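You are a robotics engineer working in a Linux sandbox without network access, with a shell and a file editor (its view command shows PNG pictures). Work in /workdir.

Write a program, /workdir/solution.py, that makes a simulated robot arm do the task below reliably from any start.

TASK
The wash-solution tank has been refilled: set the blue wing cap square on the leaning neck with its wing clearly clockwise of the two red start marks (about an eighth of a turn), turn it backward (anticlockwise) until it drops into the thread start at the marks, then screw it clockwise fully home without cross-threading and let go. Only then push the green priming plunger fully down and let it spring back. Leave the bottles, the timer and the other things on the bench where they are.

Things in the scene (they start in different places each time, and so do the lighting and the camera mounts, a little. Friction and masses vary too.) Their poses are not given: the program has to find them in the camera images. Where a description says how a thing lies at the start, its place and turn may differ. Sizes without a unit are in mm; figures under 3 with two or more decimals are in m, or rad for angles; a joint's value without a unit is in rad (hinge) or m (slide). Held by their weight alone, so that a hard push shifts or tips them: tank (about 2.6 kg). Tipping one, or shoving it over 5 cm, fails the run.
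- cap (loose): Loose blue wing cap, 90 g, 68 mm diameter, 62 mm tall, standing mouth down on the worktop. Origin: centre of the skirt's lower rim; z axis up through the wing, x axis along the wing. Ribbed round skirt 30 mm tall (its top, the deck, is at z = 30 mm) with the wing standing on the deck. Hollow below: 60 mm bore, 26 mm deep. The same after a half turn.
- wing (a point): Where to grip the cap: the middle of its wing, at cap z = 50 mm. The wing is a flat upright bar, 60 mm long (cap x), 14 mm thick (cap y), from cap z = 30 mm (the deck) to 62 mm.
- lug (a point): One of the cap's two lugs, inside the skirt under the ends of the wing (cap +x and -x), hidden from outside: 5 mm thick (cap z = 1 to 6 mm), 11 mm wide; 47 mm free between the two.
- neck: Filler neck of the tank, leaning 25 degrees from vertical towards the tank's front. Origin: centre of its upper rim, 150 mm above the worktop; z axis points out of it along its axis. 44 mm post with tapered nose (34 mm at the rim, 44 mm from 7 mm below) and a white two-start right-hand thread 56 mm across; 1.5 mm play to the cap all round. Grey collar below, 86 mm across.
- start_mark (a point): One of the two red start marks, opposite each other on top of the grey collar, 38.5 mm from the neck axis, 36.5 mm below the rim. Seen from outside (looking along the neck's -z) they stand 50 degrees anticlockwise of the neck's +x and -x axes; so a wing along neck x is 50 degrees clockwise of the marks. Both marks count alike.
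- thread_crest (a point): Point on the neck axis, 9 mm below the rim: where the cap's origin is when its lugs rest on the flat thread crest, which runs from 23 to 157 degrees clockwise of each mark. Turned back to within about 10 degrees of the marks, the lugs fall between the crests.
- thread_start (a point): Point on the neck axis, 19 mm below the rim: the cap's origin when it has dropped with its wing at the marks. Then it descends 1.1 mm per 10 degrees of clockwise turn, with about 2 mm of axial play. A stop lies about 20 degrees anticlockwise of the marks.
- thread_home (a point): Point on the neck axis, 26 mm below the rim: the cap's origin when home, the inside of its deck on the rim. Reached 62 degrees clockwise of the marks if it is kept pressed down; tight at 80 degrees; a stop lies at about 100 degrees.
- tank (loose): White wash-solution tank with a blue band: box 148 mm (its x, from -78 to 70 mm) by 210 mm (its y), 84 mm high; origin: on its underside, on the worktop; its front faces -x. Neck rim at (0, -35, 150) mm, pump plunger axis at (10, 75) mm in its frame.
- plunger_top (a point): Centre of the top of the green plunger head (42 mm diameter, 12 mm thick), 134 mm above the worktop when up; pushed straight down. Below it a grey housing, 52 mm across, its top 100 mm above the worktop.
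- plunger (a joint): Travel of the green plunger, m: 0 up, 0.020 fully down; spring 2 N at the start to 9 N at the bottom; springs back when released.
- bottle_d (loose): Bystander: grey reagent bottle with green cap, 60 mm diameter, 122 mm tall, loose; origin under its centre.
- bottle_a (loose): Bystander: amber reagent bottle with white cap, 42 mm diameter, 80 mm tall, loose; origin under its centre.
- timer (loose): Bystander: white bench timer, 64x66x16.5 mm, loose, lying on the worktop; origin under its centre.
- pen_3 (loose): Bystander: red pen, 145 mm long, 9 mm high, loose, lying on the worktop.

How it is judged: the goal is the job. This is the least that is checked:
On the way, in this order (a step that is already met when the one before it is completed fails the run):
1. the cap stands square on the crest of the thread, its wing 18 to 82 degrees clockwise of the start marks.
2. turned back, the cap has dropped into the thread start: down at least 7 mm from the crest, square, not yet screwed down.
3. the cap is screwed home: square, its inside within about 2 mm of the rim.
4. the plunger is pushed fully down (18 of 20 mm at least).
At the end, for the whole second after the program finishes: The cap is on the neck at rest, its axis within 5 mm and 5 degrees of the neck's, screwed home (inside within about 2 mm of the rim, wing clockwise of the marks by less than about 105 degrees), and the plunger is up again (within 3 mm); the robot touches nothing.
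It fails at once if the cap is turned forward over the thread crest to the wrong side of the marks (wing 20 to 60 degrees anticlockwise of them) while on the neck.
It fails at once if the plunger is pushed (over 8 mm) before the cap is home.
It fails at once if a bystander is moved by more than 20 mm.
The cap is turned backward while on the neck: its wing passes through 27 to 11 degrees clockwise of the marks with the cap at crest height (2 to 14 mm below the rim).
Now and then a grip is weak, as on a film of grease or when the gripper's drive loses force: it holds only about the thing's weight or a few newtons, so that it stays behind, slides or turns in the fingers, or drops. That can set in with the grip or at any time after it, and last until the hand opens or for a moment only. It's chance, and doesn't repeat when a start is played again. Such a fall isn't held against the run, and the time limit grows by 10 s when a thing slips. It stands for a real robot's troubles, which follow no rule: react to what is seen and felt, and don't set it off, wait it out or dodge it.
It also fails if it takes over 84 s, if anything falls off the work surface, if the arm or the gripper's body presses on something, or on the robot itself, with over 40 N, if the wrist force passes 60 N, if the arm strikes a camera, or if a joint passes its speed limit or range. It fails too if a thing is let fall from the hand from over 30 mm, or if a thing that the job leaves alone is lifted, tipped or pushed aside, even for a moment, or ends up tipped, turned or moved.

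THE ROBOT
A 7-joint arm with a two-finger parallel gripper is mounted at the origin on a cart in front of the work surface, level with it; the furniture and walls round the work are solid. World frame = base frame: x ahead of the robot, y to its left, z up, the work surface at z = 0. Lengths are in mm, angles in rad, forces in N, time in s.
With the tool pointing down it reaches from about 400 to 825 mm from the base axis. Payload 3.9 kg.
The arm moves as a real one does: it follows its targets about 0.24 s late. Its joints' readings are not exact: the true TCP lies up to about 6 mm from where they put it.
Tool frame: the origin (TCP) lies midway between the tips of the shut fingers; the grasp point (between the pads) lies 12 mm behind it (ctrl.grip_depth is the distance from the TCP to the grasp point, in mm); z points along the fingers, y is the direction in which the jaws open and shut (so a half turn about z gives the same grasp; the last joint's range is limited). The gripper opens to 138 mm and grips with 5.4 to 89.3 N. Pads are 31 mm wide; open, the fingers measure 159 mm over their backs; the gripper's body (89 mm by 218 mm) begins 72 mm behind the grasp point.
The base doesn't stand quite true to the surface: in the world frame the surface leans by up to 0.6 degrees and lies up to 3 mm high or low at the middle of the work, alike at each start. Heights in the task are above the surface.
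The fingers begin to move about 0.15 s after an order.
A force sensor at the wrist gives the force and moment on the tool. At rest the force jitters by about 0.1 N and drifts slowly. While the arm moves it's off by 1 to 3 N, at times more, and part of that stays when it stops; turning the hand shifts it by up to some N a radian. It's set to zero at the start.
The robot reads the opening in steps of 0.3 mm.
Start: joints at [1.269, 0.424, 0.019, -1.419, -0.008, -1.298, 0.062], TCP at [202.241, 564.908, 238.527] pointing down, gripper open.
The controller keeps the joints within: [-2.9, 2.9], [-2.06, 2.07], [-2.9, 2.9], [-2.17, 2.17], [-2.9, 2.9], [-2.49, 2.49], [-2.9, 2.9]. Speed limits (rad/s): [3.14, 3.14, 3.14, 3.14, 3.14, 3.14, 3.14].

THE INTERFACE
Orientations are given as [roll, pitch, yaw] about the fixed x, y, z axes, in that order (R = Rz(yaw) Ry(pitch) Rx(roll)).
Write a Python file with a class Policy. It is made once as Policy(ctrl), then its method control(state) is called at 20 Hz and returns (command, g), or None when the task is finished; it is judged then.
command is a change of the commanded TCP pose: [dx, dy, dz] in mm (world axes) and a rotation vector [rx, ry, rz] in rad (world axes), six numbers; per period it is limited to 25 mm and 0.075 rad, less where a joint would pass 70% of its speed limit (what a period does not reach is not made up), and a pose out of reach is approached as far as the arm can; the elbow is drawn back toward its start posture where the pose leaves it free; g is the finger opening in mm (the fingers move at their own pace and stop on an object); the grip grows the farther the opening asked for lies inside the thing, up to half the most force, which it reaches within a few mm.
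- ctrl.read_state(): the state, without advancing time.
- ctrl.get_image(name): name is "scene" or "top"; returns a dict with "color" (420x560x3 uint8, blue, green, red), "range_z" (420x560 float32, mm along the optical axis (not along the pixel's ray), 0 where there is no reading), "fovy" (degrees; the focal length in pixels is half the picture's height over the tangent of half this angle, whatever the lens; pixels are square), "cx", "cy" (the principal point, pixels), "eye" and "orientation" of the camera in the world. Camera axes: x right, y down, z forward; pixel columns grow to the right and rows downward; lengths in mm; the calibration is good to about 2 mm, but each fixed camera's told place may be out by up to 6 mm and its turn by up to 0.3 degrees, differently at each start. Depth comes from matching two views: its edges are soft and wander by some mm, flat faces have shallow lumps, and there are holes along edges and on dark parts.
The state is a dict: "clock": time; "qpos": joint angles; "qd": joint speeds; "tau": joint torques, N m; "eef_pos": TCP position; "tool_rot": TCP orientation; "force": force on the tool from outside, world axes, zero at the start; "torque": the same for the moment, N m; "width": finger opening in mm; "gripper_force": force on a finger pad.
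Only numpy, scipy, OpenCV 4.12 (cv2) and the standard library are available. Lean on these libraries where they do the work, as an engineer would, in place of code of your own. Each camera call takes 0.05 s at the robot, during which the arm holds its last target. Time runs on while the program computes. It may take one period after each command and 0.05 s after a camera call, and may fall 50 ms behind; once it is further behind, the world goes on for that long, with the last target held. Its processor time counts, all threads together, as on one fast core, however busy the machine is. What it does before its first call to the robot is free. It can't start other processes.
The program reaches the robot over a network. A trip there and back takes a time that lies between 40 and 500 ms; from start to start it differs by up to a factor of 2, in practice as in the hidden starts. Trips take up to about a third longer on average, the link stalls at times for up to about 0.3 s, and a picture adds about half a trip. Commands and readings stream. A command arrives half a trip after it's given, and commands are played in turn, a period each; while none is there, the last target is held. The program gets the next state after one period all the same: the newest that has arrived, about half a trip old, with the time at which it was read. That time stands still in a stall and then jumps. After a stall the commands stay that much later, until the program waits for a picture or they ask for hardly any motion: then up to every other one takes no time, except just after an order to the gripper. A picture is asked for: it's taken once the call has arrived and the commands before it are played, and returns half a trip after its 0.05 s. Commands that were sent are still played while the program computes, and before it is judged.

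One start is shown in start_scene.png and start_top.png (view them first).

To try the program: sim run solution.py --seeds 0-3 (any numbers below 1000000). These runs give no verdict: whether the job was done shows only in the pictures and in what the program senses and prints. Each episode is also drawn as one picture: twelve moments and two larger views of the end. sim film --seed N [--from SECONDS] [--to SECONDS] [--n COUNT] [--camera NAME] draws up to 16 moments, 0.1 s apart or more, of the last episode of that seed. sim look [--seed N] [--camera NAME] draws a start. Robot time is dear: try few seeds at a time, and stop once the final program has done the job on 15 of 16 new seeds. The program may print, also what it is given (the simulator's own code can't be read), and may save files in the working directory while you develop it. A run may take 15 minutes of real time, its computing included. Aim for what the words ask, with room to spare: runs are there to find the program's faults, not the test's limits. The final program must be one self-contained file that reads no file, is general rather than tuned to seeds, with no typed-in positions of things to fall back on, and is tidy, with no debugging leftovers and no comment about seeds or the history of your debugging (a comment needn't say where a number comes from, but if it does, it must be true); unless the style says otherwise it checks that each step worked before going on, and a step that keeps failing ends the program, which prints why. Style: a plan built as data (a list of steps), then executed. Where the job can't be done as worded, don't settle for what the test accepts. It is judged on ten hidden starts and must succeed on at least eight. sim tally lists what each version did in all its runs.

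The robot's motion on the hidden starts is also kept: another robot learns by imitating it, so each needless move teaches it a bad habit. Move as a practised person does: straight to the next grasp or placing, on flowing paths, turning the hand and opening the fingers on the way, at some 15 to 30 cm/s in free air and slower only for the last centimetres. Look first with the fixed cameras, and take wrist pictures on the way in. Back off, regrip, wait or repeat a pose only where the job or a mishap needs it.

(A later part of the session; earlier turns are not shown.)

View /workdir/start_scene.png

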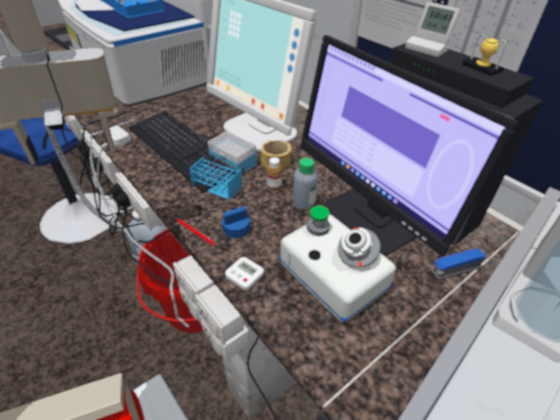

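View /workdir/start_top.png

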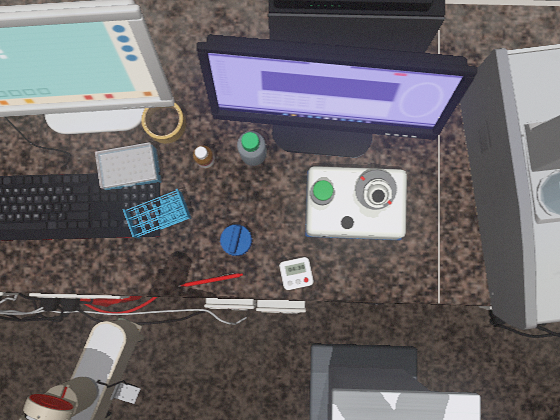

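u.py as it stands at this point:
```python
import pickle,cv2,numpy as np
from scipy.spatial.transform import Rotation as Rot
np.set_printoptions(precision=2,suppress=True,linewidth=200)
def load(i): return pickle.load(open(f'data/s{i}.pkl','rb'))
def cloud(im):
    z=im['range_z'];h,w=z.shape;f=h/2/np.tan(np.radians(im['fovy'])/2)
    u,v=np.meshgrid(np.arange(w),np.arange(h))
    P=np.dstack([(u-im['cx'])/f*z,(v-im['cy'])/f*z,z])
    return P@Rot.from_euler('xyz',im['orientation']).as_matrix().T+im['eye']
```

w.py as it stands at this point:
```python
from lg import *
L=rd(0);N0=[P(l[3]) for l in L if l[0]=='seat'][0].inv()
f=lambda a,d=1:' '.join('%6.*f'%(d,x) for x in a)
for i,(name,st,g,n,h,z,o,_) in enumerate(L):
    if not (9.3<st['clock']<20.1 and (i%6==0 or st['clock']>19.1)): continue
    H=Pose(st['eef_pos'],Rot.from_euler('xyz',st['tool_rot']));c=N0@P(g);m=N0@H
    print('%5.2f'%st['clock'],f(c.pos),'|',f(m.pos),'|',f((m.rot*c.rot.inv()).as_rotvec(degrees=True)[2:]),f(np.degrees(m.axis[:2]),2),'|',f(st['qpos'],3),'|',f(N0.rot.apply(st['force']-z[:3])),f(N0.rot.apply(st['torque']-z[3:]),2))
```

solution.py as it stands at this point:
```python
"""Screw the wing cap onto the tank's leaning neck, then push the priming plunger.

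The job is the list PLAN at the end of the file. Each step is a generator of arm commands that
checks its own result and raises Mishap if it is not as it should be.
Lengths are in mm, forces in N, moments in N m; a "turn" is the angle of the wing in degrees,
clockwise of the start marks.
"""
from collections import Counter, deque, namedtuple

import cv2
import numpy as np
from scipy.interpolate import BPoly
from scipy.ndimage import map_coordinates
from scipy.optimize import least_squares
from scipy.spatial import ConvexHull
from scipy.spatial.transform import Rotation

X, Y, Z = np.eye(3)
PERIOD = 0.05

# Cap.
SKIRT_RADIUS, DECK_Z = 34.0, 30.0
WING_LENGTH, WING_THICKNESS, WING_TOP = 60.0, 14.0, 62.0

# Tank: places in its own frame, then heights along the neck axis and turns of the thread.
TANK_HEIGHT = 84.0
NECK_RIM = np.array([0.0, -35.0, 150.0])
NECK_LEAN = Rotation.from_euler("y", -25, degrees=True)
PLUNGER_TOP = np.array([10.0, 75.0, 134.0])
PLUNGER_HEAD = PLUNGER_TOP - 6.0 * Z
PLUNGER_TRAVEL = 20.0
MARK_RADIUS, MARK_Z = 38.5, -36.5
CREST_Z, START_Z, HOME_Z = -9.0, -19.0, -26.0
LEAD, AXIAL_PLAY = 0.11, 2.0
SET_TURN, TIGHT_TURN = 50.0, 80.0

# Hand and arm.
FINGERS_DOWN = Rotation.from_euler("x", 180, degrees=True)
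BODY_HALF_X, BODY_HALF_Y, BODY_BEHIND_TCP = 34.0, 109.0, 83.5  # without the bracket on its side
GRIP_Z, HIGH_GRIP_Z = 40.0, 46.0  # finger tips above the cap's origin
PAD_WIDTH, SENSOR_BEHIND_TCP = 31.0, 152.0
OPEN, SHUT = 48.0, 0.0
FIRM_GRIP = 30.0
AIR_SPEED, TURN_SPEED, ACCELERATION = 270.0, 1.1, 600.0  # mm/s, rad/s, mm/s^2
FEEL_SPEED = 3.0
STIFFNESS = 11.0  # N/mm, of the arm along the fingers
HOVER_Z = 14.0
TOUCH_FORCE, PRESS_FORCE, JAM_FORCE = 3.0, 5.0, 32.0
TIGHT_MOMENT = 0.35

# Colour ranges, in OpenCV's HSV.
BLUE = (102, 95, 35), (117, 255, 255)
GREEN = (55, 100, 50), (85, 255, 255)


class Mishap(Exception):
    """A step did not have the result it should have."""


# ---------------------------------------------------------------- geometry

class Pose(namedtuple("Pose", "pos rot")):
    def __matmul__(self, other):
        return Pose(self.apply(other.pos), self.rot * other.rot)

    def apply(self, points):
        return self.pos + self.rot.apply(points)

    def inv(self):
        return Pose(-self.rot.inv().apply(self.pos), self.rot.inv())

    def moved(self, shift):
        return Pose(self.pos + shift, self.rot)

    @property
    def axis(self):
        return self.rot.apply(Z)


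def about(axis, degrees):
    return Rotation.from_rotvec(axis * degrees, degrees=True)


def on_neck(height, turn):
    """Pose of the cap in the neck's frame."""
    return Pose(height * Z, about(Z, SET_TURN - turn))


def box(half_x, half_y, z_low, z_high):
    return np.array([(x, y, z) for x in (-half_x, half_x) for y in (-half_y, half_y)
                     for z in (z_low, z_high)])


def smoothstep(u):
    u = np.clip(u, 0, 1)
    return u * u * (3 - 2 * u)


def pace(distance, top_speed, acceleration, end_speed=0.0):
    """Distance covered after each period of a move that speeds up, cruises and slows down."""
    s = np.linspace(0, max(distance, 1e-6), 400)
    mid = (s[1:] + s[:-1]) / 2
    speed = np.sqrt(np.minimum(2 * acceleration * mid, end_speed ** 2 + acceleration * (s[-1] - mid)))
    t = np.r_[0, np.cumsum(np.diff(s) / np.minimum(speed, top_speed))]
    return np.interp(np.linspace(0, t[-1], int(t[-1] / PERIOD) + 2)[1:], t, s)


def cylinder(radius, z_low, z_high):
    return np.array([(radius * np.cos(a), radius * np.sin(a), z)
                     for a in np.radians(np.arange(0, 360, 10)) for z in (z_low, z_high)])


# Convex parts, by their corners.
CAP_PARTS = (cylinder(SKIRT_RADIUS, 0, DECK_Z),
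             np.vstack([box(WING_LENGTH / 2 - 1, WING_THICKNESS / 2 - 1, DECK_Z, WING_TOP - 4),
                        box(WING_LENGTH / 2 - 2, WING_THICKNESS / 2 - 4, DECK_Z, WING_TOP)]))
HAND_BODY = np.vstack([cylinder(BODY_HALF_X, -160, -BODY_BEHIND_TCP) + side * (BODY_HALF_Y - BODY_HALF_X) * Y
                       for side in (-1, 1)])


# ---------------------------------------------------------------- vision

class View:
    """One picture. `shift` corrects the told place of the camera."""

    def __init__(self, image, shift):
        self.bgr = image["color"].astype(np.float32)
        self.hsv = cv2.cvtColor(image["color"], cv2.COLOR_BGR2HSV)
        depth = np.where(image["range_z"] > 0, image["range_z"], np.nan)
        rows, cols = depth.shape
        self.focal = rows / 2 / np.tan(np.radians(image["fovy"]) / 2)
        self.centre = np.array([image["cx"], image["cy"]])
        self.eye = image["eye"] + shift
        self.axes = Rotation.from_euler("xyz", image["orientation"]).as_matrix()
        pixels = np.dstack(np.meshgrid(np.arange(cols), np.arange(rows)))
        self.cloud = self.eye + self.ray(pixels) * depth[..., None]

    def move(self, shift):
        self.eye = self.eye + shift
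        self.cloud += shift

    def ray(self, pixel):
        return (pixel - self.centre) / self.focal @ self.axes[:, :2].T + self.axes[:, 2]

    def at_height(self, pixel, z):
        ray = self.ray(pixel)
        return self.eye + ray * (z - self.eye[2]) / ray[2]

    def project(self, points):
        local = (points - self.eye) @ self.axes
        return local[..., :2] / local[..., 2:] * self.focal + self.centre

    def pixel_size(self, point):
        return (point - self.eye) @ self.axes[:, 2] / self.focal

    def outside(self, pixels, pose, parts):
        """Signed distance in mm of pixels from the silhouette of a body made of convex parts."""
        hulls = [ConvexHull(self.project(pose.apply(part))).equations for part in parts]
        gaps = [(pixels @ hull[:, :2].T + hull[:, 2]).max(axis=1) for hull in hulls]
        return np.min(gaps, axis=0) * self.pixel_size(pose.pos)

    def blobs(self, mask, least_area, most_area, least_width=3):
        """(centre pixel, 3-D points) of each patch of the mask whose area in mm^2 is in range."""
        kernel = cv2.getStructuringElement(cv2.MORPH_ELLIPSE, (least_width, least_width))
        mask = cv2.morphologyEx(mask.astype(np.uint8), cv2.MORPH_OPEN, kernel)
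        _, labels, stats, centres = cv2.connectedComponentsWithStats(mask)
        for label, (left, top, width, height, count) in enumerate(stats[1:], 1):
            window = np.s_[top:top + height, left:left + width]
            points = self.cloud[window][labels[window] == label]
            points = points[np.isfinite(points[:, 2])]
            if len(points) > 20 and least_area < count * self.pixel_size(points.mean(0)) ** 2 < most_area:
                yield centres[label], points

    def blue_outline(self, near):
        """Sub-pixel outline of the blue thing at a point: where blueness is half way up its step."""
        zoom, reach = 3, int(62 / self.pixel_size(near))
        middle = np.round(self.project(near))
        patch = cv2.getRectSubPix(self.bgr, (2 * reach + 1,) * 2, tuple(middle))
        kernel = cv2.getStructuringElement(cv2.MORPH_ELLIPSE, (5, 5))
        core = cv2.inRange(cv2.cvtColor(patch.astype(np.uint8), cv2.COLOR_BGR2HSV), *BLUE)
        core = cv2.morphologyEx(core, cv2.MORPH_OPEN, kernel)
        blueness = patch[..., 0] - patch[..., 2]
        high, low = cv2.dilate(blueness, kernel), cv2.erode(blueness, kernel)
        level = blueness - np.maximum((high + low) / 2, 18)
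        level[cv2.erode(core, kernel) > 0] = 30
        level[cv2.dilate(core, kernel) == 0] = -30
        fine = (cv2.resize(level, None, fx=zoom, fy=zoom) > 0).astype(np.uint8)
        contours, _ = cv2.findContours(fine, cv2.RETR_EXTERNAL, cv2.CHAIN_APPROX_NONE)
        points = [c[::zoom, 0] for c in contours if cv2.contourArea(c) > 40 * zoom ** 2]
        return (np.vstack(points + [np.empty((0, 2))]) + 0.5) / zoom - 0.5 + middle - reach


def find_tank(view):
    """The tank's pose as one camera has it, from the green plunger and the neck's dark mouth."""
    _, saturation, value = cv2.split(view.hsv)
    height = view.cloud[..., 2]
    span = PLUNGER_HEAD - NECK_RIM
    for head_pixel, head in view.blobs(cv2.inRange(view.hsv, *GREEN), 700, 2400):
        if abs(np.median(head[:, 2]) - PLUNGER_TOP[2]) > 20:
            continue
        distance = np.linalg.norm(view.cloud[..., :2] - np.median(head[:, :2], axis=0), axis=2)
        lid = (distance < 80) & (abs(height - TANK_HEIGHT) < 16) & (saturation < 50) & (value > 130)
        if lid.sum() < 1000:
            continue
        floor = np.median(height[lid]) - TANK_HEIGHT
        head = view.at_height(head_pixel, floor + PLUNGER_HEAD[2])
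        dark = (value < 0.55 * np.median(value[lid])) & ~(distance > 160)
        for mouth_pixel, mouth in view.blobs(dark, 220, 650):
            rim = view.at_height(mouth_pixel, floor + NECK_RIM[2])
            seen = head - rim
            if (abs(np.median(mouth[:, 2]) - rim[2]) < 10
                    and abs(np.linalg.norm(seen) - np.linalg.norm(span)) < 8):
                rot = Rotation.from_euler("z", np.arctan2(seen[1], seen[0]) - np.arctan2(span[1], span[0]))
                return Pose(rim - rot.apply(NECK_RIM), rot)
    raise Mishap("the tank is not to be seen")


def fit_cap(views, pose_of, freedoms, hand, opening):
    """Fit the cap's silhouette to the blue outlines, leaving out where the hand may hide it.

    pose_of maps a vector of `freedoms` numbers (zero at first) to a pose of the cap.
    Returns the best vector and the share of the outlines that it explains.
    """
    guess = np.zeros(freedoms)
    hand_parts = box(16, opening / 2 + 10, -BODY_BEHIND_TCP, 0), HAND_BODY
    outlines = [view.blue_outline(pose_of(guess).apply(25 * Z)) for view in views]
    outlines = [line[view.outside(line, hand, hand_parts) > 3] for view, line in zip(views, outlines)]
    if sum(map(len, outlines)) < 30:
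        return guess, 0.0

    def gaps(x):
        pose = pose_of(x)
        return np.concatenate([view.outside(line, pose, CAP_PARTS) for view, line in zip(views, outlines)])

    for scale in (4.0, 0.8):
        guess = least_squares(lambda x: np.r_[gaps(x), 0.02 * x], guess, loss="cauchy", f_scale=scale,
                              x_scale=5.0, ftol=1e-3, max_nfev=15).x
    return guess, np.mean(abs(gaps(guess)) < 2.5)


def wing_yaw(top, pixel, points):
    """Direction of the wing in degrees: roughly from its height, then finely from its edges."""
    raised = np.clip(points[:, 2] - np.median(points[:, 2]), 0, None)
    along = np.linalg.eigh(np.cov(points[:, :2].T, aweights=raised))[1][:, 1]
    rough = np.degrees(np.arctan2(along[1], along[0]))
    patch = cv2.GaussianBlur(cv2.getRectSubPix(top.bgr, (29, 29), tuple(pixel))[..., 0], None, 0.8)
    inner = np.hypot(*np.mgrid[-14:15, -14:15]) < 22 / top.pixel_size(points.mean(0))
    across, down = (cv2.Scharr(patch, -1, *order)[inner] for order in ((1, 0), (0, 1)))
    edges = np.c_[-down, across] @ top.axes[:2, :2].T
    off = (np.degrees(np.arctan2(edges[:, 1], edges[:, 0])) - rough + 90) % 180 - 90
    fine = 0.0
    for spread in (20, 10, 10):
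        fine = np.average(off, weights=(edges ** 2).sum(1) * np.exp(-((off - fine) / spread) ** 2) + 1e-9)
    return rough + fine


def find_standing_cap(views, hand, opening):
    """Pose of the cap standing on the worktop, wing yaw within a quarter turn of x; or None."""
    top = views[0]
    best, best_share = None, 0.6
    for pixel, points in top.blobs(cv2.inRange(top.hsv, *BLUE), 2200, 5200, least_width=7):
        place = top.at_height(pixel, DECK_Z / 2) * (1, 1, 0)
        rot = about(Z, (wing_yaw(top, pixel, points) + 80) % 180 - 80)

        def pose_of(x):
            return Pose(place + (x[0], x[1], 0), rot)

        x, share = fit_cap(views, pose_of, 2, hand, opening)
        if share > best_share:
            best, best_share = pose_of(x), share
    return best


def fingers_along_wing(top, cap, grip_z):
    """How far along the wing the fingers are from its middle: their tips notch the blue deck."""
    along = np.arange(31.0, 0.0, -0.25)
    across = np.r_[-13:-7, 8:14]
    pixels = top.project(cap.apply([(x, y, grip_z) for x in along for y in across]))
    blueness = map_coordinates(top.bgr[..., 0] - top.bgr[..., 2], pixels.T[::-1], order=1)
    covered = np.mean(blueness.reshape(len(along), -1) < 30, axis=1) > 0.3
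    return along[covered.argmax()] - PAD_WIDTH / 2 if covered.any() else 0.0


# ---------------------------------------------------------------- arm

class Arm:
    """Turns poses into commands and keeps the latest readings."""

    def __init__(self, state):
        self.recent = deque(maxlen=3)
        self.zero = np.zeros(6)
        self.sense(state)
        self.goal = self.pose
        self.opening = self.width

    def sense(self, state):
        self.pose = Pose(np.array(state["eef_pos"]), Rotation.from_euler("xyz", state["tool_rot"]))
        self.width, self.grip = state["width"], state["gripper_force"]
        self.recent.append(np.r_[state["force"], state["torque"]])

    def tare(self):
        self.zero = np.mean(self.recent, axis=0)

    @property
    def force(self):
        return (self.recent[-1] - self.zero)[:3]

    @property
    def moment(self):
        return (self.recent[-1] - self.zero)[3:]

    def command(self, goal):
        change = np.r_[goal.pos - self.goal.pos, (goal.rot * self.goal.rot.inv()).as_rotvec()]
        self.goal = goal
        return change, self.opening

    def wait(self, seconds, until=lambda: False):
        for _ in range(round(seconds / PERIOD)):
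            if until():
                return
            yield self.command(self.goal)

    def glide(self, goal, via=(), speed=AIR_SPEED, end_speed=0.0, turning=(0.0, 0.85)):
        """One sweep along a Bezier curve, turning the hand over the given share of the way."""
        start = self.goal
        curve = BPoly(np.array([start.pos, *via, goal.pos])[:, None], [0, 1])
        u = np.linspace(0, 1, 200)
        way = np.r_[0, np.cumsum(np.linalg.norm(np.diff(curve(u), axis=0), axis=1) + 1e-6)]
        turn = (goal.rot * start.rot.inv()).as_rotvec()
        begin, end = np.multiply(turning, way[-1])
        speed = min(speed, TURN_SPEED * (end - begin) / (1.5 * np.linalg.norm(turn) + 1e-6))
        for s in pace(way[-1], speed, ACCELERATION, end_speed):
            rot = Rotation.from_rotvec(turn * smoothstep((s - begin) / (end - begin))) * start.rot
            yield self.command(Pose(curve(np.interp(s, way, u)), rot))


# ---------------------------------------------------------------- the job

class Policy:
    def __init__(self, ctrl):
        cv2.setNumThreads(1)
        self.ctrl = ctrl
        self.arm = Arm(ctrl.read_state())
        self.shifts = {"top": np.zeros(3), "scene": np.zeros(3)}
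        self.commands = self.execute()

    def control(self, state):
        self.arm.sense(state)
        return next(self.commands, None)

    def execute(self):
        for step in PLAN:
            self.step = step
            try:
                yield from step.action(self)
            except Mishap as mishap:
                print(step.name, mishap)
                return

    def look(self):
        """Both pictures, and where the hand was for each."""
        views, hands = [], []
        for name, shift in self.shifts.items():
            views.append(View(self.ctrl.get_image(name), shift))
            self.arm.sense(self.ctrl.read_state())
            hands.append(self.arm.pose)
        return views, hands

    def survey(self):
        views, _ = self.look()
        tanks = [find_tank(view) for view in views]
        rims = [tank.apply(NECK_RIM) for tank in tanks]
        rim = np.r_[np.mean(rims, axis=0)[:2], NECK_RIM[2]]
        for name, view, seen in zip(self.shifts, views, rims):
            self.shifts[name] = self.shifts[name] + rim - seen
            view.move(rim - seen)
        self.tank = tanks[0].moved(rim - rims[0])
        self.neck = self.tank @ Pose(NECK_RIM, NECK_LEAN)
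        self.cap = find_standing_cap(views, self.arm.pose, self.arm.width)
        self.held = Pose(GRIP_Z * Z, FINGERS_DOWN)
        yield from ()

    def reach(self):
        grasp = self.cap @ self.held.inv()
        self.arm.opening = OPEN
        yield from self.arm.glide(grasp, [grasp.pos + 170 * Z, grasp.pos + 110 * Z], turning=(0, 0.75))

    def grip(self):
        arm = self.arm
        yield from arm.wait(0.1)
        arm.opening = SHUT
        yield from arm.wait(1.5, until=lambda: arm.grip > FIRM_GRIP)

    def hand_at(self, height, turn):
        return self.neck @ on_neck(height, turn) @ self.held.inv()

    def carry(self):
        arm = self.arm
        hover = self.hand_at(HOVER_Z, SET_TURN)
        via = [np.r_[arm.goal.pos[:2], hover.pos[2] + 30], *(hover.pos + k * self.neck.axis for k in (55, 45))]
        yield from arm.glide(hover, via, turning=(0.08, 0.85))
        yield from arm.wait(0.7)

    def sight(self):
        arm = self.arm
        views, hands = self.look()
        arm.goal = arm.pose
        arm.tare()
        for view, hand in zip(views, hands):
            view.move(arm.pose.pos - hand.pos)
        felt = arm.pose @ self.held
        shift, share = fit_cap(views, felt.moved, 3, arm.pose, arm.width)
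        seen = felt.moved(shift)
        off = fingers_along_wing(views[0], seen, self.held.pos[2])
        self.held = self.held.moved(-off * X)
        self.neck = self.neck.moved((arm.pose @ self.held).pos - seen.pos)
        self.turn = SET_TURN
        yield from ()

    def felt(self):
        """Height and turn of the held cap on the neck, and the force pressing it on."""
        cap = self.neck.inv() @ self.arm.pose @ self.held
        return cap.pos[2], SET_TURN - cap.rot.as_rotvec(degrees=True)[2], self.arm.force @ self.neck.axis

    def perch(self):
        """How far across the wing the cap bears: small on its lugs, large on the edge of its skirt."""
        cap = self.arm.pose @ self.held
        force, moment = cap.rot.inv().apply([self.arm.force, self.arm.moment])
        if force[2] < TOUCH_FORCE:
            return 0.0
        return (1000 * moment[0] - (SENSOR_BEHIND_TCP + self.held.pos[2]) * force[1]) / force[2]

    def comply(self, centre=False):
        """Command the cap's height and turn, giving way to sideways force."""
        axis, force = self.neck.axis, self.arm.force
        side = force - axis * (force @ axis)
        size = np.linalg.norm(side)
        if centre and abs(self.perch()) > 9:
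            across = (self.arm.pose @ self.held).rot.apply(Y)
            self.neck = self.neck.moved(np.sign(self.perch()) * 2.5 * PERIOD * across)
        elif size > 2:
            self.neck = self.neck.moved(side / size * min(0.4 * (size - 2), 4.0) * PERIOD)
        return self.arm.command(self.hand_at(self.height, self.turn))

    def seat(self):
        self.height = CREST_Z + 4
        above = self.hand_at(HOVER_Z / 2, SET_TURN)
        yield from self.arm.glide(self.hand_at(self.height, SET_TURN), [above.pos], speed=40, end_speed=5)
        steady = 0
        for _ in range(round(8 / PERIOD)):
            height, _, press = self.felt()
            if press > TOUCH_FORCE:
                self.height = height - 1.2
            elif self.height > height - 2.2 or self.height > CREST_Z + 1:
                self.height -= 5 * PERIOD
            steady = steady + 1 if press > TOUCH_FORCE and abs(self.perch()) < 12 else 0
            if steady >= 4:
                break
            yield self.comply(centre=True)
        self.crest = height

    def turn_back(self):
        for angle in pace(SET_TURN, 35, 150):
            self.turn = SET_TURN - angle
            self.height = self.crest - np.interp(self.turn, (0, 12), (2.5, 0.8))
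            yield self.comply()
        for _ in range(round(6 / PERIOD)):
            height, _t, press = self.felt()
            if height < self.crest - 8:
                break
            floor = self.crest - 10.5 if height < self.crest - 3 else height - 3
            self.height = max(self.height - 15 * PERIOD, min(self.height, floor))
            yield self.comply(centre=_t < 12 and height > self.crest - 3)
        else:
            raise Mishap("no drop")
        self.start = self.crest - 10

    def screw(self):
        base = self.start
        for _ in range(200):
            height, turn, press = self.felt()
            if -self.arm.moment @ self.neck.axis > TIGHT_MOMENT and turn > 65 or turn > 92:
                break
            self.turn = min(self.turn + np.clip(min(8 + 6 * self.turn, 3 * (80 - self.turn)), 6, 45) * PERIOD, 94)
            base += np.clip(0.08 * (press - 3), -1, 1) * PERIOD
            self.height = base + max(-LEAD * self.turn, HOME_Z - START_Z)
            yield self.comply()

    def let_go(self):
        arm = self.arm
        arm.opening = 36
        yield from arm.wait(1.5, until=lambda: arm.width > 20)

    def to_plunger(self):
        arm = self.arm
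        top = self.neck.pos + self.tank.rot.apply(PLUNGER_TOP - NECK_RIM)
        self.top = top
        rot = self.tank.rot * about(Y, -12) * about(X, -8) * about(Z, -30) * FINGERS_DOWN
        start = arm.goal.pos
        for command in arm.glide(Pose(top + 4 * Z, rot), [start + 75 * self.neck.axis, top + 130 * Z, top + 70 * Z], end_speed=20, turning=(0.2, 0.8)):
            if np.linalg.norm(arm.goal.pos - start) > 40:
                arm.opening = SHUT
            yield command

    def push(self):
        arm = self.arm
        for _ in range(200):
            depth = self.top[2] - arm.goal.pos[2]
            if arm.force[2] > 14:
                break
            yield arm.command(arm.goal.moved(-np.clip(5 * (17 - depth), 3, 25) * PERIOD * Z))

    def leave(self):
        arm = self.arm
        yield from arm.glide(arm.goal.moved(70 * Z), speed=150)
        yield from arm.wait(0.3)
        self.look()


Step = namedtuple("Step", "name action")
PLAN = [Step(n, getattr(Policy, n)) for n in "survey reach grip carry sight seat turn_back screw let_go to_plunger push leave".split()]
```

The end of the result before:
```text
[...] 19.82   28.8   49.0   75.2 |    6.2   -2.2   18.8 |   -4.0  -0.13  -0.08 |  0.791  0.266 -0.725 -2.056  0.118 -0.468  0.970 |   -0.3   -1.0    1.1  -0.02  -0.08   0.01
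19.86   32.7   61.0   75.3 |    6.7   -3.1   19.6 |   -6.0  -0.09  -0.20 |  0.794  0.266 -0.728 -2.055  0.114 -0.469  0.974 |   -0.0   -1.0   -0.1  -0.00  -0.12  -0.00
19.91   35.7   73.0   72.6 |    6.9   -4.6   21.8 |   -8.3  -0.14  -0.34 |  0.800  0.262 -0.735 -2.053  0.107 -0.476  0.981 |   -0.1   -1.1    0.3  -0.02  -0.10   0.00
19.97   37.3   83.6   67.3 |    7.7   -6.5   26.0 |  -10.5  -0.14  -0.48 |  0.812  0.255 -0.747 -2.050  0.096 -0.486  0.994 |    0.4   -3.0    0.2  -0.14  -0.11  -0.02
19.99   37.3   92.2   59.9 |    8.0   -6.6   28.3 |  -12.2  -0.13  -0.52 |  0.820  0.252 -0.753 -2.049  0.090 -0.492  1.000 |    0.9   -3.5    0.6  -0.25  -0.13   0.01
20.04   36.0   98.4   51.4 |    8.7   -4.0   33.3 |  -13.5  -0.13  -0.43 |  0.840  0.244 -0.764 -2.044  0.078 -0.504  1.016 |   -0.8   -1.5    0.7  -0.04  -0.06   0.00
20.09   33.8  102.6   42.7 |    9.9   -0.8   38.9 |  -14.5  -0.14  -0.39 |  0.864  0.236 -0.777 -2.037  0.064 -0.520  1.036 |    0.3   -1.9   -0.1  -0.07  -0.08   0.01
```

```bash
cd /workdir; python3 - <<'E'
s=open('part1.py').read()
a=s.index('GRIP_Z, HIGH');b=s.index('# Colour ranges')
s=s[:a]+'''PAD_WIDTH, SENSOR_BEHIND_TCP = 31.0, 152.0
GRIP_Z, HIGHEST_GRIP_Z = 40.0, 50.0  # finger tips above the cap's origin
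OPEN, AJAR, SHUT = 50.0, 30.0, 0.0
AIR_SPEED, TURN_SPEED, ACCELERATION = 290.0, 1.2, 1100.0  # mm/s, rad/s, mm/s^2
SWAY_PERIODS = 11  # the arm sways at about 2 Hz; a path averaged over one sway does not excite it
SETTLE_TIME = 0.55
HOVER_Z = 13.0
FIRM_GRIP, TOUCH_FORCE, SIDE_FORCE, BOTTOM_FORCE = 25.0, 3.0, 4.0, 14.0
TIGHT_MOMENT, JAM_MOMENT = 0.2, 0.7
ATTEMPTS = 4

'''+s[b:]
s=s.replace("LEAD, AXIAL_PLAY = 0.11, 2.0","LEAD = 0.11  # mm per degree")
s=s.replace('''should have."""
''','''should have."""


class Lost(Mishap):
    """The wing is not between the fingers."""


class Slipped(Mishap):
    """The grip is weak, or the cap has moved in it."""


class Stuck(Mishap):
    """The cap or the plunger did not go where it should."""
''')
a=s.index('def pace');b=s.index('def cylinder')
s=s[:a]+'''def pace(distance, top_speed, acceleration):
    """Distance covered after each period of a move that speeds up, cruises and slows down gently."""
    s = np.linspace(0, max(distance, 1e-6), 400)
    mid = (s[1:] + s[:-1]) / 2
    speed = np.sqrt(acceleration * np.minimum(2 * mid, 0.7 * (s[-1] - mid)))
    t = np.r_[0, np.cumsum(np.diff(s) / np.minimum(speed, top_speed))]
    return np.interp(np.linspace(0, t[-1], int(t[-1] / PERIOD) + 2)[1:], t, s)


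'''+s[b:]
a=s.index('def find_standing_cap')
s=s[:a]+'''def find_cap(views, neck, hand, opening):
    """Pose of the loose cap: standing on the worktop or, after a fall, wing up anywhere."""
    top = views[0]
    blobs = [(top.at_height(pixel, np.median(points[:, 2]) - DECK_Z / 2),
              about(Z, (wing_yaw(top, pixel, points) + 85) % 180 - 85))
             for pixel, points in top.blobs(cv2.inRange(top.hsv, *BLUE), 2200, 5200, least_width=7)]
    standing, leaning = [], []
    for middle, yaw in blobs:
        place = Pose(middle * (1, 1, 0), yaw)
        standing.append(fit_cap(views, lambda x: place.moved((*x, 0)), 2, hand, opening))
    cap, share = max(standing, key=lambda fit: fit[1], default=(None, 0))
    print("standing", cap and cap.pos.round(1), cap and cap.rot.as_rotvec(degrees=True).round(), round(share, 2))  #DBG
    if share > 0.7:
        return cap
    lean, _ = Rotation.align_vectors(neck.axis, Z)
    for middle, yaw in blobs:
        for rot in (yaw, lean * yaw):
            def pose_of(x):
                tilt = Rotation.from_rotvec(x[3:], degrees=True) * rot
                return Pose(middle + x[:3] - tilt.apply(DECK_Z / 2 * Z), tilt)
            leaning.append(fit_cap(views, pose_of, 6, hand, opening))
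    cap, share = max(leaning, key=lambda fit: fit[1], default=(None, 0))
    print("leaning", cap and cap.pos.round(1), cap and cap.rot.as_rotvec(degrees=True).round(), round(share, 2))  #DBG
    if share > 0.8 and cap.axis[2] > 0.7:
        return cap
    raise Mishap("no cap with its wing up is to be seen")
'''
s=s.replace("Returns the best vector and","Returns the best pose and").replace("return guess, 0.0","return pose_of(guess), 0.0").replace("return guess, np.mean","return pose_of(guess), np.mean")
s=s.replace("import map_coordinates","import map_coordinates, uniform_filter1d")
s=s.replace("checks its own result and raises Mishap if it is not as it should be.","checks its own result and raises a Mishap if that is wrong; the plan names the remedy.")
open('part1.py','w').write(s)

s=open('part2.py').read()
a=s.index('    def glide')
s=s[:a]+'''    def glide(self, goal, via=(), speed=AIR_SPEED, turning=(0.0, 0.85)):
        """One sweep along a Bezier curve, turning the hand over the given part of the way."""
        start = self.goal
        curve = BPoly(np.array([start.pos, *via, goal.pos])[:, None], [0, 1])
        u = np.linspace(0, 1, 200)
        way = np.r_[0, np.cumsum(np.linalg.norm(np.diff(curve(u), axis=0), axis=1) + 1e-6)]
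        turn = (goal.rot * start.rot.inv()).as_rotvec()
        begin, end = np.multiply(turning, way[-1])
        speed = min(speed, TURN_SPEED * (end - begin) / (1.5 * np.linalg.norm(turn) + 1e-9))
        s = pace(way[-1], speed, ACCELERATION)
        s = np.pad(s, SWAY_PERIODS // 2, constant_values=(0, s[-1]))
        path = np.c_[curve(np.interp(s, way, u)), smoothstep((s - begin) / (end - begin))]
        for point in uniform_filter1d(path, SWAY_PERIODS, axis=0, mode="nearest"):
            yield self.command(Pose(point[:3], Rotation.from_rotvec(turn * point[3]) * start.rot))

    def brake(self):
        """Come to rest from a move that was broken off."""
        while np.linalg.norm(self.stride) > 1.0:
            yield self.command(self.goal.moved(0.6 * self.stride))


# ---------------------------------------------------------------- the job

class Policy:
    def __init__(self, ctrl):
        cv2.setNumThreads(1)
        self.ctrl = ctrl
        self.arm = Arm(ctrl.read_state())
        self.clear_of_view = self.arm.pose
        self.shifts = {"top": np.zeros(3), "scene": np.zeros(3)}
        self.tank = self.cap = None  # as the cameras have them; the cap as it was before picking
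        self.neck = None  # as the arm's own readings have it
        self.held = None  # the cap in the hand's frame
        self.height, self.turn = HOVER_Z, SET_TURN  # commanded, of the cap on the neck
        self.may_be_askew = False
        self.commands = self.execute()

    def control(self, state):
        self.arm.sense(state)
        return next(self.commands, None)

    def execute(self):
        names = [step.name for step in PLAN]
        failures = Counter()
        index = 0
        while index < len(PLAN):
            step = PLAN[index]
            self.step = step  #DBG
            try:
                yield from step.action(self) or ()
                index += 1
            except Mishap as mishap:
                yield from self.arm.brake()
                failures[step.name] += 1
                if failures[step.name] >= ATTEMPTS or type(mishap) not in step.remedies:
                    print(f"Giving up at '{step.name}': {mishap}")
                    return
                remedy, resume = step.remedies[type(mishap)]
                print(f"'{step.name}': {mishap}; going on from '{resume}'")
                print("   at", self.ctrl.read_state()["clock"])  #DBG
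                yield from remedy(self)
                index = names.index(resume)

    # Sensing.

    def look(self):
        """Both pictures, and where the hand was for each."""
        views, hands = [], []
        for name, shift in self.shifts.items():
            views.append(View(self.ctrl.get_image(name), shift))
            self.arm.sense(self.ctrl.read_state())
            hands.append(self.arm.pose)
        return views, hands

    def check_grip(self, firm=True):
        if self.arm.width < WING_THICKNESS - 4:
            raise Lost("the cap is not in the hand")
        if self.arm.grip < FIRM_GRIP:
            self.may_be_askew = True
            if firm:
                raise Slipped("the grip is weak")

    def felt(self):
        """Height and turn of the held cap on the neck, and the force that presses it on."""
        cap = self.neck.inv() @ self.arm.pose @ self.held
        return cap.pos[2], SET_TURN - cap.rot.as_rotvec(degrees=True)[2], self.arm.force @ self.neck.axis

    def perch(self):
        """How far to the side of its wing the cap bears: little on its lugs, much on its skirt."""
        cap = self.arm.pose @ self.held
        force, moment = cap.rot.inv().apply([self.arm.force, self.arm.moment])
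        if force[2] < TOUCH_FORCE:
            return 0.0
        return (1000 * moment[0] - (SENSOR_BEHIND_TCP + self.held.pos[2]) * force[1]) / force[2]

    # Moving the held cap on the neck.

    def hand_at(self, height, turn):
        return self.neck @ on_neck(height, turn) @ self.held.inv()

    def comply(self, centre=False):
        """Command the cap's height and turn, giving way to sideways force.

        With `centre`, a skirt that is perched on the thread is slid off it.
        """
        axis, force = self.neck.axis, self.arm.force
        side = force - axis * (force @ axis)
        size = np.linalg.norm(side)
        if centre and abs(self.perch()) > LUG_WIDTH:
            across = (self.arm.pose @ self.held).rot.apply(Y)
            self.neck = self.neck.moved(np.sign(self.perch()) * 2.5 * PERIOD * across)
        if size > SIDE_FORCE:
            self.neck = self.neck.moved(side / size * min(0.4 * (size - SIDE_FORCE), 4.0) * PERIOD)
        return self.arm.command(self.hand_at(self.height, self.turn))

    # Steps.

    def survey(self):
        """Find the tank, make both cameras agree on its neck, then find the cap."""
        views, _ = self.look()
        try:
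            tanks = [find_tank(view) for view in views]
        except Mishap:
            if self.tank is None:  # later on, a fallen cap may hide the neck
                raise
        else:
            rims = [tank.apply(NECK_RIM) for tank in tanks]
            rim = np.r_[np.mean(rims, axis=0)[:2], NECK_RIM[2]]
            for shift, view, seen in zip(self.shifts.values(), views, rims):
                shift += rim - seen
                view.move(rim - seen)
            self.tank = tanks[0].moved(rim - rims[0])
        self.neck = self.tank @ NECK
        self.cap = find_cap(views, self.neck, self.arm.pose, self.arm.width)
        self.held = Pose(grip_height(views[0], self.cap) * Z, FINGERS_DOWN)
        print("neck", self.neck.pos.round(), self.tank.rot.as_rotvec(degrees=True)[2].round(), "grip z", self.held.pos[2])  #DBG

    def reach(self):
        grasp = self.cap @ self.held.inv()
        self.arm.opening = OPEN
        via = [grasp.pos + rise * self.cap.axis for rise in (170, 130, 90)]
        yield from self.arm.glide(grasp, via, turning=(0, 0.75))

    def grip(self):
        arm = self.arm
        arm.opening = SHUT
        yield from arm.wait(1.5, until=lambda: arm.grip > FIRM_GRIP and arm.width < WING_THICKNESS + 1)
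        self.check_grip()
        if arm.width > WING_THICKNESS + 2:
            raise Lost("the fingers have not shut on the wing")
        self.may_be_askew = False

    def carry(self):
        arm = self.arm
        start, hover = arm.goal.pos, self.hand_at(HOVER_Z, SET_TURN)
        via = [start + max(hover.pos[2] + 50 - start[2], 50) * self.cap.axis,
               hover.pos + 65 * self.neck.axis, hover.pos + 45 * self.neck.axis]
        for command in arm.glide(hover, via, turning=(0.1, 0.85)):
            yield command
            # With a weak grip, the nearer of the two ends is the place to take a new one.
            near_start = np.linalg.norm(arm.goal.pos - start) < np.linalg.norm(arm.goal.pos - hover.pos)
            self.check_grip(firm=near_start)
        yield from arm.wait(SETTLE_TIME)

    def sight(self):
        """See the held cap against the neck, which cancels the errors of cameras and arm."""
        arm = self.arm
        views, hands = self.look()
        arm.goal = arm.pose
        arm.tare()
        self.check_grip(firm=False)
        for view, hand in zip(views, hands):
            view.move(arm.pose.pos - hand.pos)
        grip_z = self.held.pos[2]
        seen, share = fit_cap(views, (arm.pose @ self.held).moved, 3, arm.pose, arm.width)
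        along = fingers_along_wing(views[0], seen, grip_z)
        self.held = Pose(grip_z * Z - along * X, FINGERS_DOWN)
        error = (arm.pose @ self.held).pos - seen.pos
        print("sight", round(share, 2), "along", along, "err", self.neck.rot.inv().apply(error).round(1), "creep", (hands[1].pos - hands[0].pos).round(1))  #DBG
        if share < 0.5 or abs(along) > 11 or np.linalg.norm(error) > 16:
            raise Slipped("the cap has moved in the fingers")
        self.neck = (self.tank @ NECK).moved(error)
        self.height, self.turn = CREST_Z + 5, SET_TURN
        yield from arm.glide(self.hand_at(self.height, self.turn), [self.hand_at(HOVER_Z, self.turn).pos])

    def seat(self):
        """Lower the cap until it stands steadily on its lugs."""
        steady = 0
        for _ in range(round(9 / PERIOD)):
            height, _, press = self.felt()
            self.check_grip(firm=False)
            if height < CREST_Z - 6:
                self.height = CREST_Z
                raise Slipped("the cap slides up between the fingers")
            if press > TOUCH_FORCE:
                self.height = height - 1.2
            elif self.height > min(height - 2.2, CREST_Z + 0.5):
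                self.height -= 5 * PERIOD
            steady = steady + 1 if press > 1.5 * TOUCH_FORCE and abs(self.perch()) < LUG_WIDTH + 1 else 0
            if steady >= 4 and height < CREST_Z + 4:
                break
            yield self.comply(centre=True)
        else:
            raise Stuck("the cap does not settle on the crest")
        print("crest %.1f" % height, "moved", self.neck.rot.inv().apply(self.neck.pos - (self.tank @ NECK).pos).round(1), self.ctrl.read_state()["clock"])  #DBG
        self.neck = self.neck.moved((height - CREST_Z) * self.neck.axis)
        self.height = CREST_Z
        if self.may_be_askew:
            raise Slipped("the cap may have turned in the fingers")

    def turn_back(self):
        """Turn anticlockwise to the marks, pressing lightly, and follow the cap as it drops."""
        first = self.turn
        for angle in pace(first, 35, 150):
            self.check_grip(firm=self.turn > 25)
            self.turn = first - angle
            self.height = CREST_Z - np.interp(self.turn, (0, 12), (2.5, 0.6))
            yield self.comply()
        for _ in range(round(5 / PERIOD)):
            height, turn, _ = self.felt()
            self.check_grip(firm=False)
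            if height < START_Z + 2:
                print("dropped", self.ctrl.read_state()["clock"])  #DBG
                return
            entered = height < CREST_Z - 3
            floor = START_Z - 0.3 if entered else height - 3
            self.height = max(self.height - 20 * PERIOD, min(self.height, floor))
            yield self.comply(centre=turn < 12 and not entered)
        raise Stuck("the cap does not drop into the thread start")

    def screw(self):
        """Follow the thread clockwise until the cap is felt to be tight."""
        give = 0.0
        for _ in range(round(8 / PERIOD)):
            height, turn, press = self.felt()
            moment = self.arm.moment @ self.neck.axis
            self.check_grip()
            if turn > TIGHT_TURN - 4 and moment > TIGHT_MOMENT and height < HOME_Z + 3:
                print("tight h %.1f turn %.1f cmd %.1f M %.2f" % (height, turn, self.turn, moment), self.ctrl.read_state()["clock"])  #DBG
                return
            if moment > JAM_MOMENT:
                raise Stuck("the cap jams in the thread")
            rate = np.clip(min(10 + 6 * self.turn, 3 * (TIGHT_TURN - self.turn)), 6, 45)
            self.turn = min(self.turn + rate * PERIOD, TIGHT_TURN + 14)
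            give += np.clip(0.08 * (press - TOUCH_FORCE), -1, 1) * PERIOD
            self.height = max(START_Z - LEAD * self.turn, HOME_Z) + give
            yield self.comply()
        raise Stuck("the cap does not come tight")

    def let_go(self):
        yield from self.open_fingers()
        if self.arm.width < WING_THICKNESS + 4:
            raise Stuck("the fingers do not open")

    def push_plunger(self):
        """Swing over to the plunger, shutting the fingers, and push it down to its stop."""
        arm = self.arm
        # The hand leans toward the robot and away from the neck, so that its body clears the cap.
        rot = self.tank.rot * about(Y, -12) * about(X, -8) * about(Z, SET_TURN - TIGHT_TURN) * FINGERS_DOWN
        tip_drop = PAD_WIDTH / 2 * abs(rot.apply(X)[2])
        top = self.neck.pos + self.tank.rot.apply(PLUNGER_TOP - NECK_RIM)
        top[2] = PLUNGER_TOP[2] + tip_drop
        start = arm.goal
        via = [start.pos - back * start.axis for back in (50, 85)] + [top + rise * Z for rise in (130, 80, 50)]
        if np.linalg.norm((start.pos - top)[:2]) < SKIRT_RADIUS:
            via = []
        for command in arm.glide(Pose(top - (PLUNGER_TRAVEL - 6) * Z, rot), via, speed=220, turning=(0.2, 0.7)):
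            yield command
            if np.linalg.norm(arm.goal.pos - start.pos) > 50:
                arm.opening = SHUT
        while arm.force[2] < BOTTOM_FORCE and top[2] - arm.goal.pos[2] < PLUNGER_TRAVEL + 10:
            yield arm.command(arm.goal.moved(-4 * PERIOD * Z))
        depth = top[2] - arm.pose.pos[2]
        print("plunger %.1f" % depth, self.ctrl.read_state()["clock"])  #DBG
        if arm.force[2] < BOTTOM_FORCE or depth < PLUNGER_TRAVEL - 7:
            raise Stuck("the plunger's stop was not felt")

    def release_plunger(self):
        yield from self.rise()
        yield from self.arm.wait(0.2)
        view = View(self.ctrl.get_image("scene"), self.shifts["scene"])
        head = self.tank.apply(PLUNGER_HEAD)
        gaps = [np.linalg.norm(pixel - view.project(head)) * view.pixel_size(head)
                for pixel, _ in view.blobs(cv2.inRange(view.hsv, *GREEN), 500, 2400)]
        print("head", np.round(gaps, 1))  #DBG
        if min(gaps, default=np.inf) > 7:
            raise Stuck("the plunger is not seen to have sprung back")
        print("Done: the cap is home and the plunger has been pushed.")

    # Remedies.

    def open_fingers(self):
        self.arm.opening = AJAR
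        yield from self.arm.wait(1.5, until=lambda: self.arm.width > AJAR - 6)

    def rise(self):
        yield from self.arm.glide(self.arm.goal.moved(60 * Z), speed=150)

    def stand_clear(self):
        """Open the hand and take it out of the cameras' view."""
        arm = self.arm
        if np.linalg.norm(arm.goal.pos - self.clear_of_view.pos) > 10:
            yield from self.open_fingers()
            back = max(60, 300 - arm.goal.pos[2])
            yield from arm.glide(self.clear_of_view, [arm.goal.pos - back * arm.goal.axis] * 2, turning=(0.2, 1))

    def put_back(self):
        """Set the cap down where it was picked up, however it now hangs in the fingers."""
        arm = self.arm
        grasp = self.cap @ self.held.inv()
        up = self.cap.axis
        yield from arm.glide(grasp.moved(20 * up), [np.r_[grasp.pos[:2], arm.goal.pos[2]]] * 2, speed=200)
        yield from arm.wait(SETTLE_TIME)
        arm.tare()
        while (arm.goal.pos - grasp.pos) @ up > 0 and arm.force @ up < TOUCH_FORCE and arm.width > 5:
            yield arm.command(arm.goal.moved(-5 * PERIOD * up))
        yield from self.stand_clear()

    def regrip(self):
        """Let the cap settle on the neck between loose fingers, and grip it anew."""
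        arm = self.arm
        yield from self.open_fingers()
        yield from arm.glide(self.hand_at(self.height + 1, self.turn))
        self.height += 1
        arm.opening = SHUT
        yield from arm.wait(1.5, until=lambda: arm.grip > FIRM_GRIP)
        self.may_be_askew = False

    def lift_off(self):
        """Unscrew the cap if it is in the thread, and hold it over the neck again."""
        first = self.turn
        if self.height < START_Z + 3:
            for angle in pace(first, 35, 150):
                self.turn = first - angle
                self.height = max(START_Z - LEAD * self.turn, HOME_Z) + 1
                yield self.comply()
        yield from self.arm.glide(self.hand_at(HOVER_Z, self.turn), speed=30)
        yield from self.arm.glide(self.hand_at(HOVER_Z + 2, SET_TURN))
        yield from self.arm.wait(SETTLE_TIME)
        self.may_be_askew = True


# A step's remedies: kind of mishap -> (what to do about it, the step to go on from).
Step = namedtuple("Step", "name action remedies")
FIND_AGAIN = Policy.stand_clear, "survey"
PICK_AGAIN = Policy.put_back, "survey"
SET_AGAIN = Policy.lift_off, "line up"

PLAN = [
    Step("survey", Policy.survey, {Mishap: FIND_AGAIN}),
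    Step("reach", Policy.reach, {}),
    Step("grip", Policy.grip, {Lost: FIND_AGAIN, Slipped: (Policy.open_fingers, "grip")}),
    Step("carry", Policy.carry, {Lost: FIND_AGAIN, Slipped: PICK_AGAIN}),
    Step("line up", Policy.sight, {Lost: FIND_AGAIN, Slipped: PICK_AGAIN}),
    Step("seat", Policy.seat, {Lost: FIND_AGAIN, Slipped: (Policy.regrip, "seat"), Stuck: SET_AGAIN}),
    Step("turn back", Policy.turn_back,
         {Lost: FIND_AGAIN, Slipped: (Policy.regrip, "turn back"), Stuck: SET_AGAIN}),
    Step("screw", Policy.screw, {Slipped: (Policy.regrip, "screw"), Stuck: SET_AGAIN}),
    Step("let go", Policy.let_go, {Stuck: (Policy.open_fingers, "let go")}),
    Step("push plunger", Policy.push_plunger, {Stuck: (Policy.rise, "push plunger")}),
    Step("release plunger", Policy.release_plunger, {}),
]
'''
s=s.replace("        self.goal = goal\n","        self.goal, self.stride = goal, change[:3]\n").replace("        self.goal = self.pose\n        self.opening","        self.goal, self.stride = self.pose, np.zeros(3)\n        self.opening")
s=s.replace('''def fingers_along_wing''','''def grip_height(top, cap):
    """How high on the wing to put the finger tips, for the hand's body to clear what stands near."""
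    cloud = top.cloud[np.linalg.norm(top.cloud - cap.pos, axis=2) < 220]
    x, y, z = cap.inv().apply(cloud).T
    beyond = np.clip(abs(y) - (BODY_HALF_Y - BODY_HALF_X), 0, None)
    tallest = np.percentile(z[np.hypot(x, beyond) < BODY_HALF_X + 12], 99.8)
    return np.clip(tallest + 7 - BODY_BEHIND_TCP, GRIP_Z, HIGHEST_GRIP_Z)


def fingers_along_wing''')
s=s.replace("Policy.sight","Policy.line_up").replace("def sight","def line_up")
open('part2.py','w').write(s)
s=open('part1.py').read()
s=s.replace("# Convex parts, by","NECK = Pose(NECK_RIM, NECK_LEAN)\n\n# Convex parts, by").replace("SKIRT_RADIUS, DECK_Z = 34.0, 30.0","SKIRT_RADIUS, DECK_Z, LUG_WIDTH = 34.0, 30.0, 11.0")
open('part1.py','w').write(s)
E
cat part1.py part2.py > solution.py
cat > w.py <<'E'
# offline: survey + planned path clearances
from u import *
from solution import *
import solution as S
class C:
    def __init__(s,d): s.d=d
    def read_state(s): return s.d['st']
    def get_image(s,n): return s.d[n+'1']
for i in range(14):
    p=Policy(C(load(i)));p.survey();g=p.cap@p.held.inv()
    R=[p.arm.goal for _ in p.reach()];lat=max(np.linalg.norm((q.pos-g.pos)[:2]) for q in R if q.pos[2]<68)
    p.arm.width=14;p.arm.grip=45
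    Cc=[p.arm.goal@p.held for _ in p.carry()]
    pts=np.vstack([p.tank.inv().apply(q.apply(CAP_PARTS[0])) for q in Cc])
    pl=pts[np.hypot(pts[:,0]-10,pts[:,1]-75)<30,2].min(initial=999)-134;tk=pts[(abs(pts[:,0])<85)&(abs(pts[:,1])<115),2].min()-84
    n=NECK.inv().apply(pts);nk=n[np.hypot(n[:,0],n[:,1])<30,2].min()
    p.arm.goal=p.hand_at(-26,82);cap=p.arm.goal@p.held;G=p.push_plunger();Q=[]
    try:
        for _ in G: Q.append(p.arm.goal)
    except Mishap: pass
    f=np.vstack([cap.inv().apply(q.apply(box(15.5,0,0,0))) for q in Q]);f=f[(f[:,2]<64)&(np.hypot(f[:,0],f[:,1])<50)]
    b=np.vstack([cap.inv().apply(q.apply(HAND_BODY)) for q in Q]);b=np.linalg.norm(np.clip(abs(b-[0,0,46])-[30,7,16],0,None),axis=1).min()
    print('>>',i,len(R)*.05,len(Cc)*.05,'lat %.1f plunger %.0f tank %.0f neck %.0f | wing-side %.1f body %.0f'%(lat,pl,tk,nk,abs(f[:,1]).max(),b),max(np.linalg.norm((q.pos-Q[-1].pos)[:2]) for q in Q if q.pos[2]<138).round(1))
E
python3 w.py | grep -v ^plunger
```

```text
standing [457.1 360.2   0. ] [ -0.  -0. -43.] 0.99
neck [580.  42. 150.] 14.0 grip z 40.0
>> 0 4.05 3.3000000000000003 lat 0.0 plunger 57 tank 63 neck 29 | wing-side 5.1 body 23 0.1
standing [511.8 362.    0. ] [ 0.  0. 20.] 0.99
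neck [510.  -4. 150.] -10.0 grip z 40.0
>> 1 2.7 3.2 lat 0.1 plunger 60 tank 63 neck 30 | wing-side 5.1 body 23 0.1
standing [495.6 300.2   0. ] [ -0.  -0. -37.] 1.0
neck [532.  23. 150.] 6.0 grip z 40.0
>> 2 3.9000000000000004 2.95 lat 0.1 plunger 33 tank 63 neck 30 | wing-side 5.1 body 23 0.1
standing [467.4 447.5   0. ] [ 0.  0. 28.] 0.92
neck [566.   5. 150.] -12.0 grip z 40.0
>> 3 2.45 3.45 lat 0.1 plunger 865 tank 63 neck 30 | wing-side 5.1 body 23 0.1
standing [462.8 374.7   0. ] [ 0.  0. 25.] 0.92
neck [569.  86. 150.] -8.0 grip z 40.0
>> 4 2.5500000000000003 3.0 lat 0.1 plunger 865 tank 63 neck 30 | wing-side 5.1 body 23 0.1
standing [541.1 406.1   0. ] [ 0.  0. 49.] 0.94
neck [571.  24. 150.] 4.0 grip z 40.0
>> 5 2.7 3.25 lat 0.1 plunger 53 tank 63 neck 29 | wing-side 5.1 body 23 0.1
standing [466.9 368.1   0. ] [-0. -0. -0.] 1.0
neck [572. -12. 150.] -11.0 grip z 40.0
>> 6 2.9000000000000004 3.25 lat 0.1 plunger 865 tank 63 neck 30 | wing-side 5.1 body 23 0.1
standing [453.2 432.5   0. ] [ -0.  -0. -29.] 0.9
neck [584.  54. 150.] 5.0 grip z 40.0
>> 7 3.6500000000000004 3.3000000000000003 lat 0.0 plunger 70 tank 63 neck 30 | wing-side 5.1 body 23 0.1
standing [493.  320.4   0. ] [ -0.  -0. -52.] 0.95
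neck [532.  71. 150.] 8.0 grip z 40.0
>> 8 4.3 3.3000000000000003 lat 0.1 plunger 24 tank 60 neck 29 | wing-side 5.1 body 23 0.1
standing [498.5 429.3   0. ] [ -0.  -0. -29.] 0.87
neck [551.  58. 150.] 8.0 grip z 40.0
>> 9 3.6500000000000004 3.25 lat 0.1 plunger 53 tank 63 neck 29 | wing-side 5.1 body 23 0.1
standing [466.3 303.5   0. ] [ -0.  -0. -68.] 1.0
neck [538. -10. 150.] -10.0 grip z 40.0
>> 10 4.7 3.25 lat 0.1 plunger 865 tank 63 neck 30 | wing-side 5.1 body 23 0.1
standing [523.1 339.    0. ] [ 0.  0. 56.] 0.99
neck [539.  -3. 150.] 2.0 grip z 49.68800321309732
>> 11 2.75 3.2 lat 0.0 plunger 47 tank 63 neck 29 | wing-side 1.4 body 23 0.1
standing [525.1 373.8   0. ] [ -0.  -0. -24.] 0.96
neck [522.  39. 150.] 8.0 grip z 40.0
>> 12 3.5500000000000003 3.1500000000000004 lat 0.1 plunger 40 tank 63 neck 29 | wing-side 5.1 body 23 0.1
standing [453.1 441.3   0. ] [ 0.  0. 11.] 0.99
neck [579.   0. 150.] 4.0 grip z 40.0
>> 13 2.6 3.5 lat 0.1 plunger 70 tank 63 neck 29 | wing-side 5.1 body 23 0.1
```

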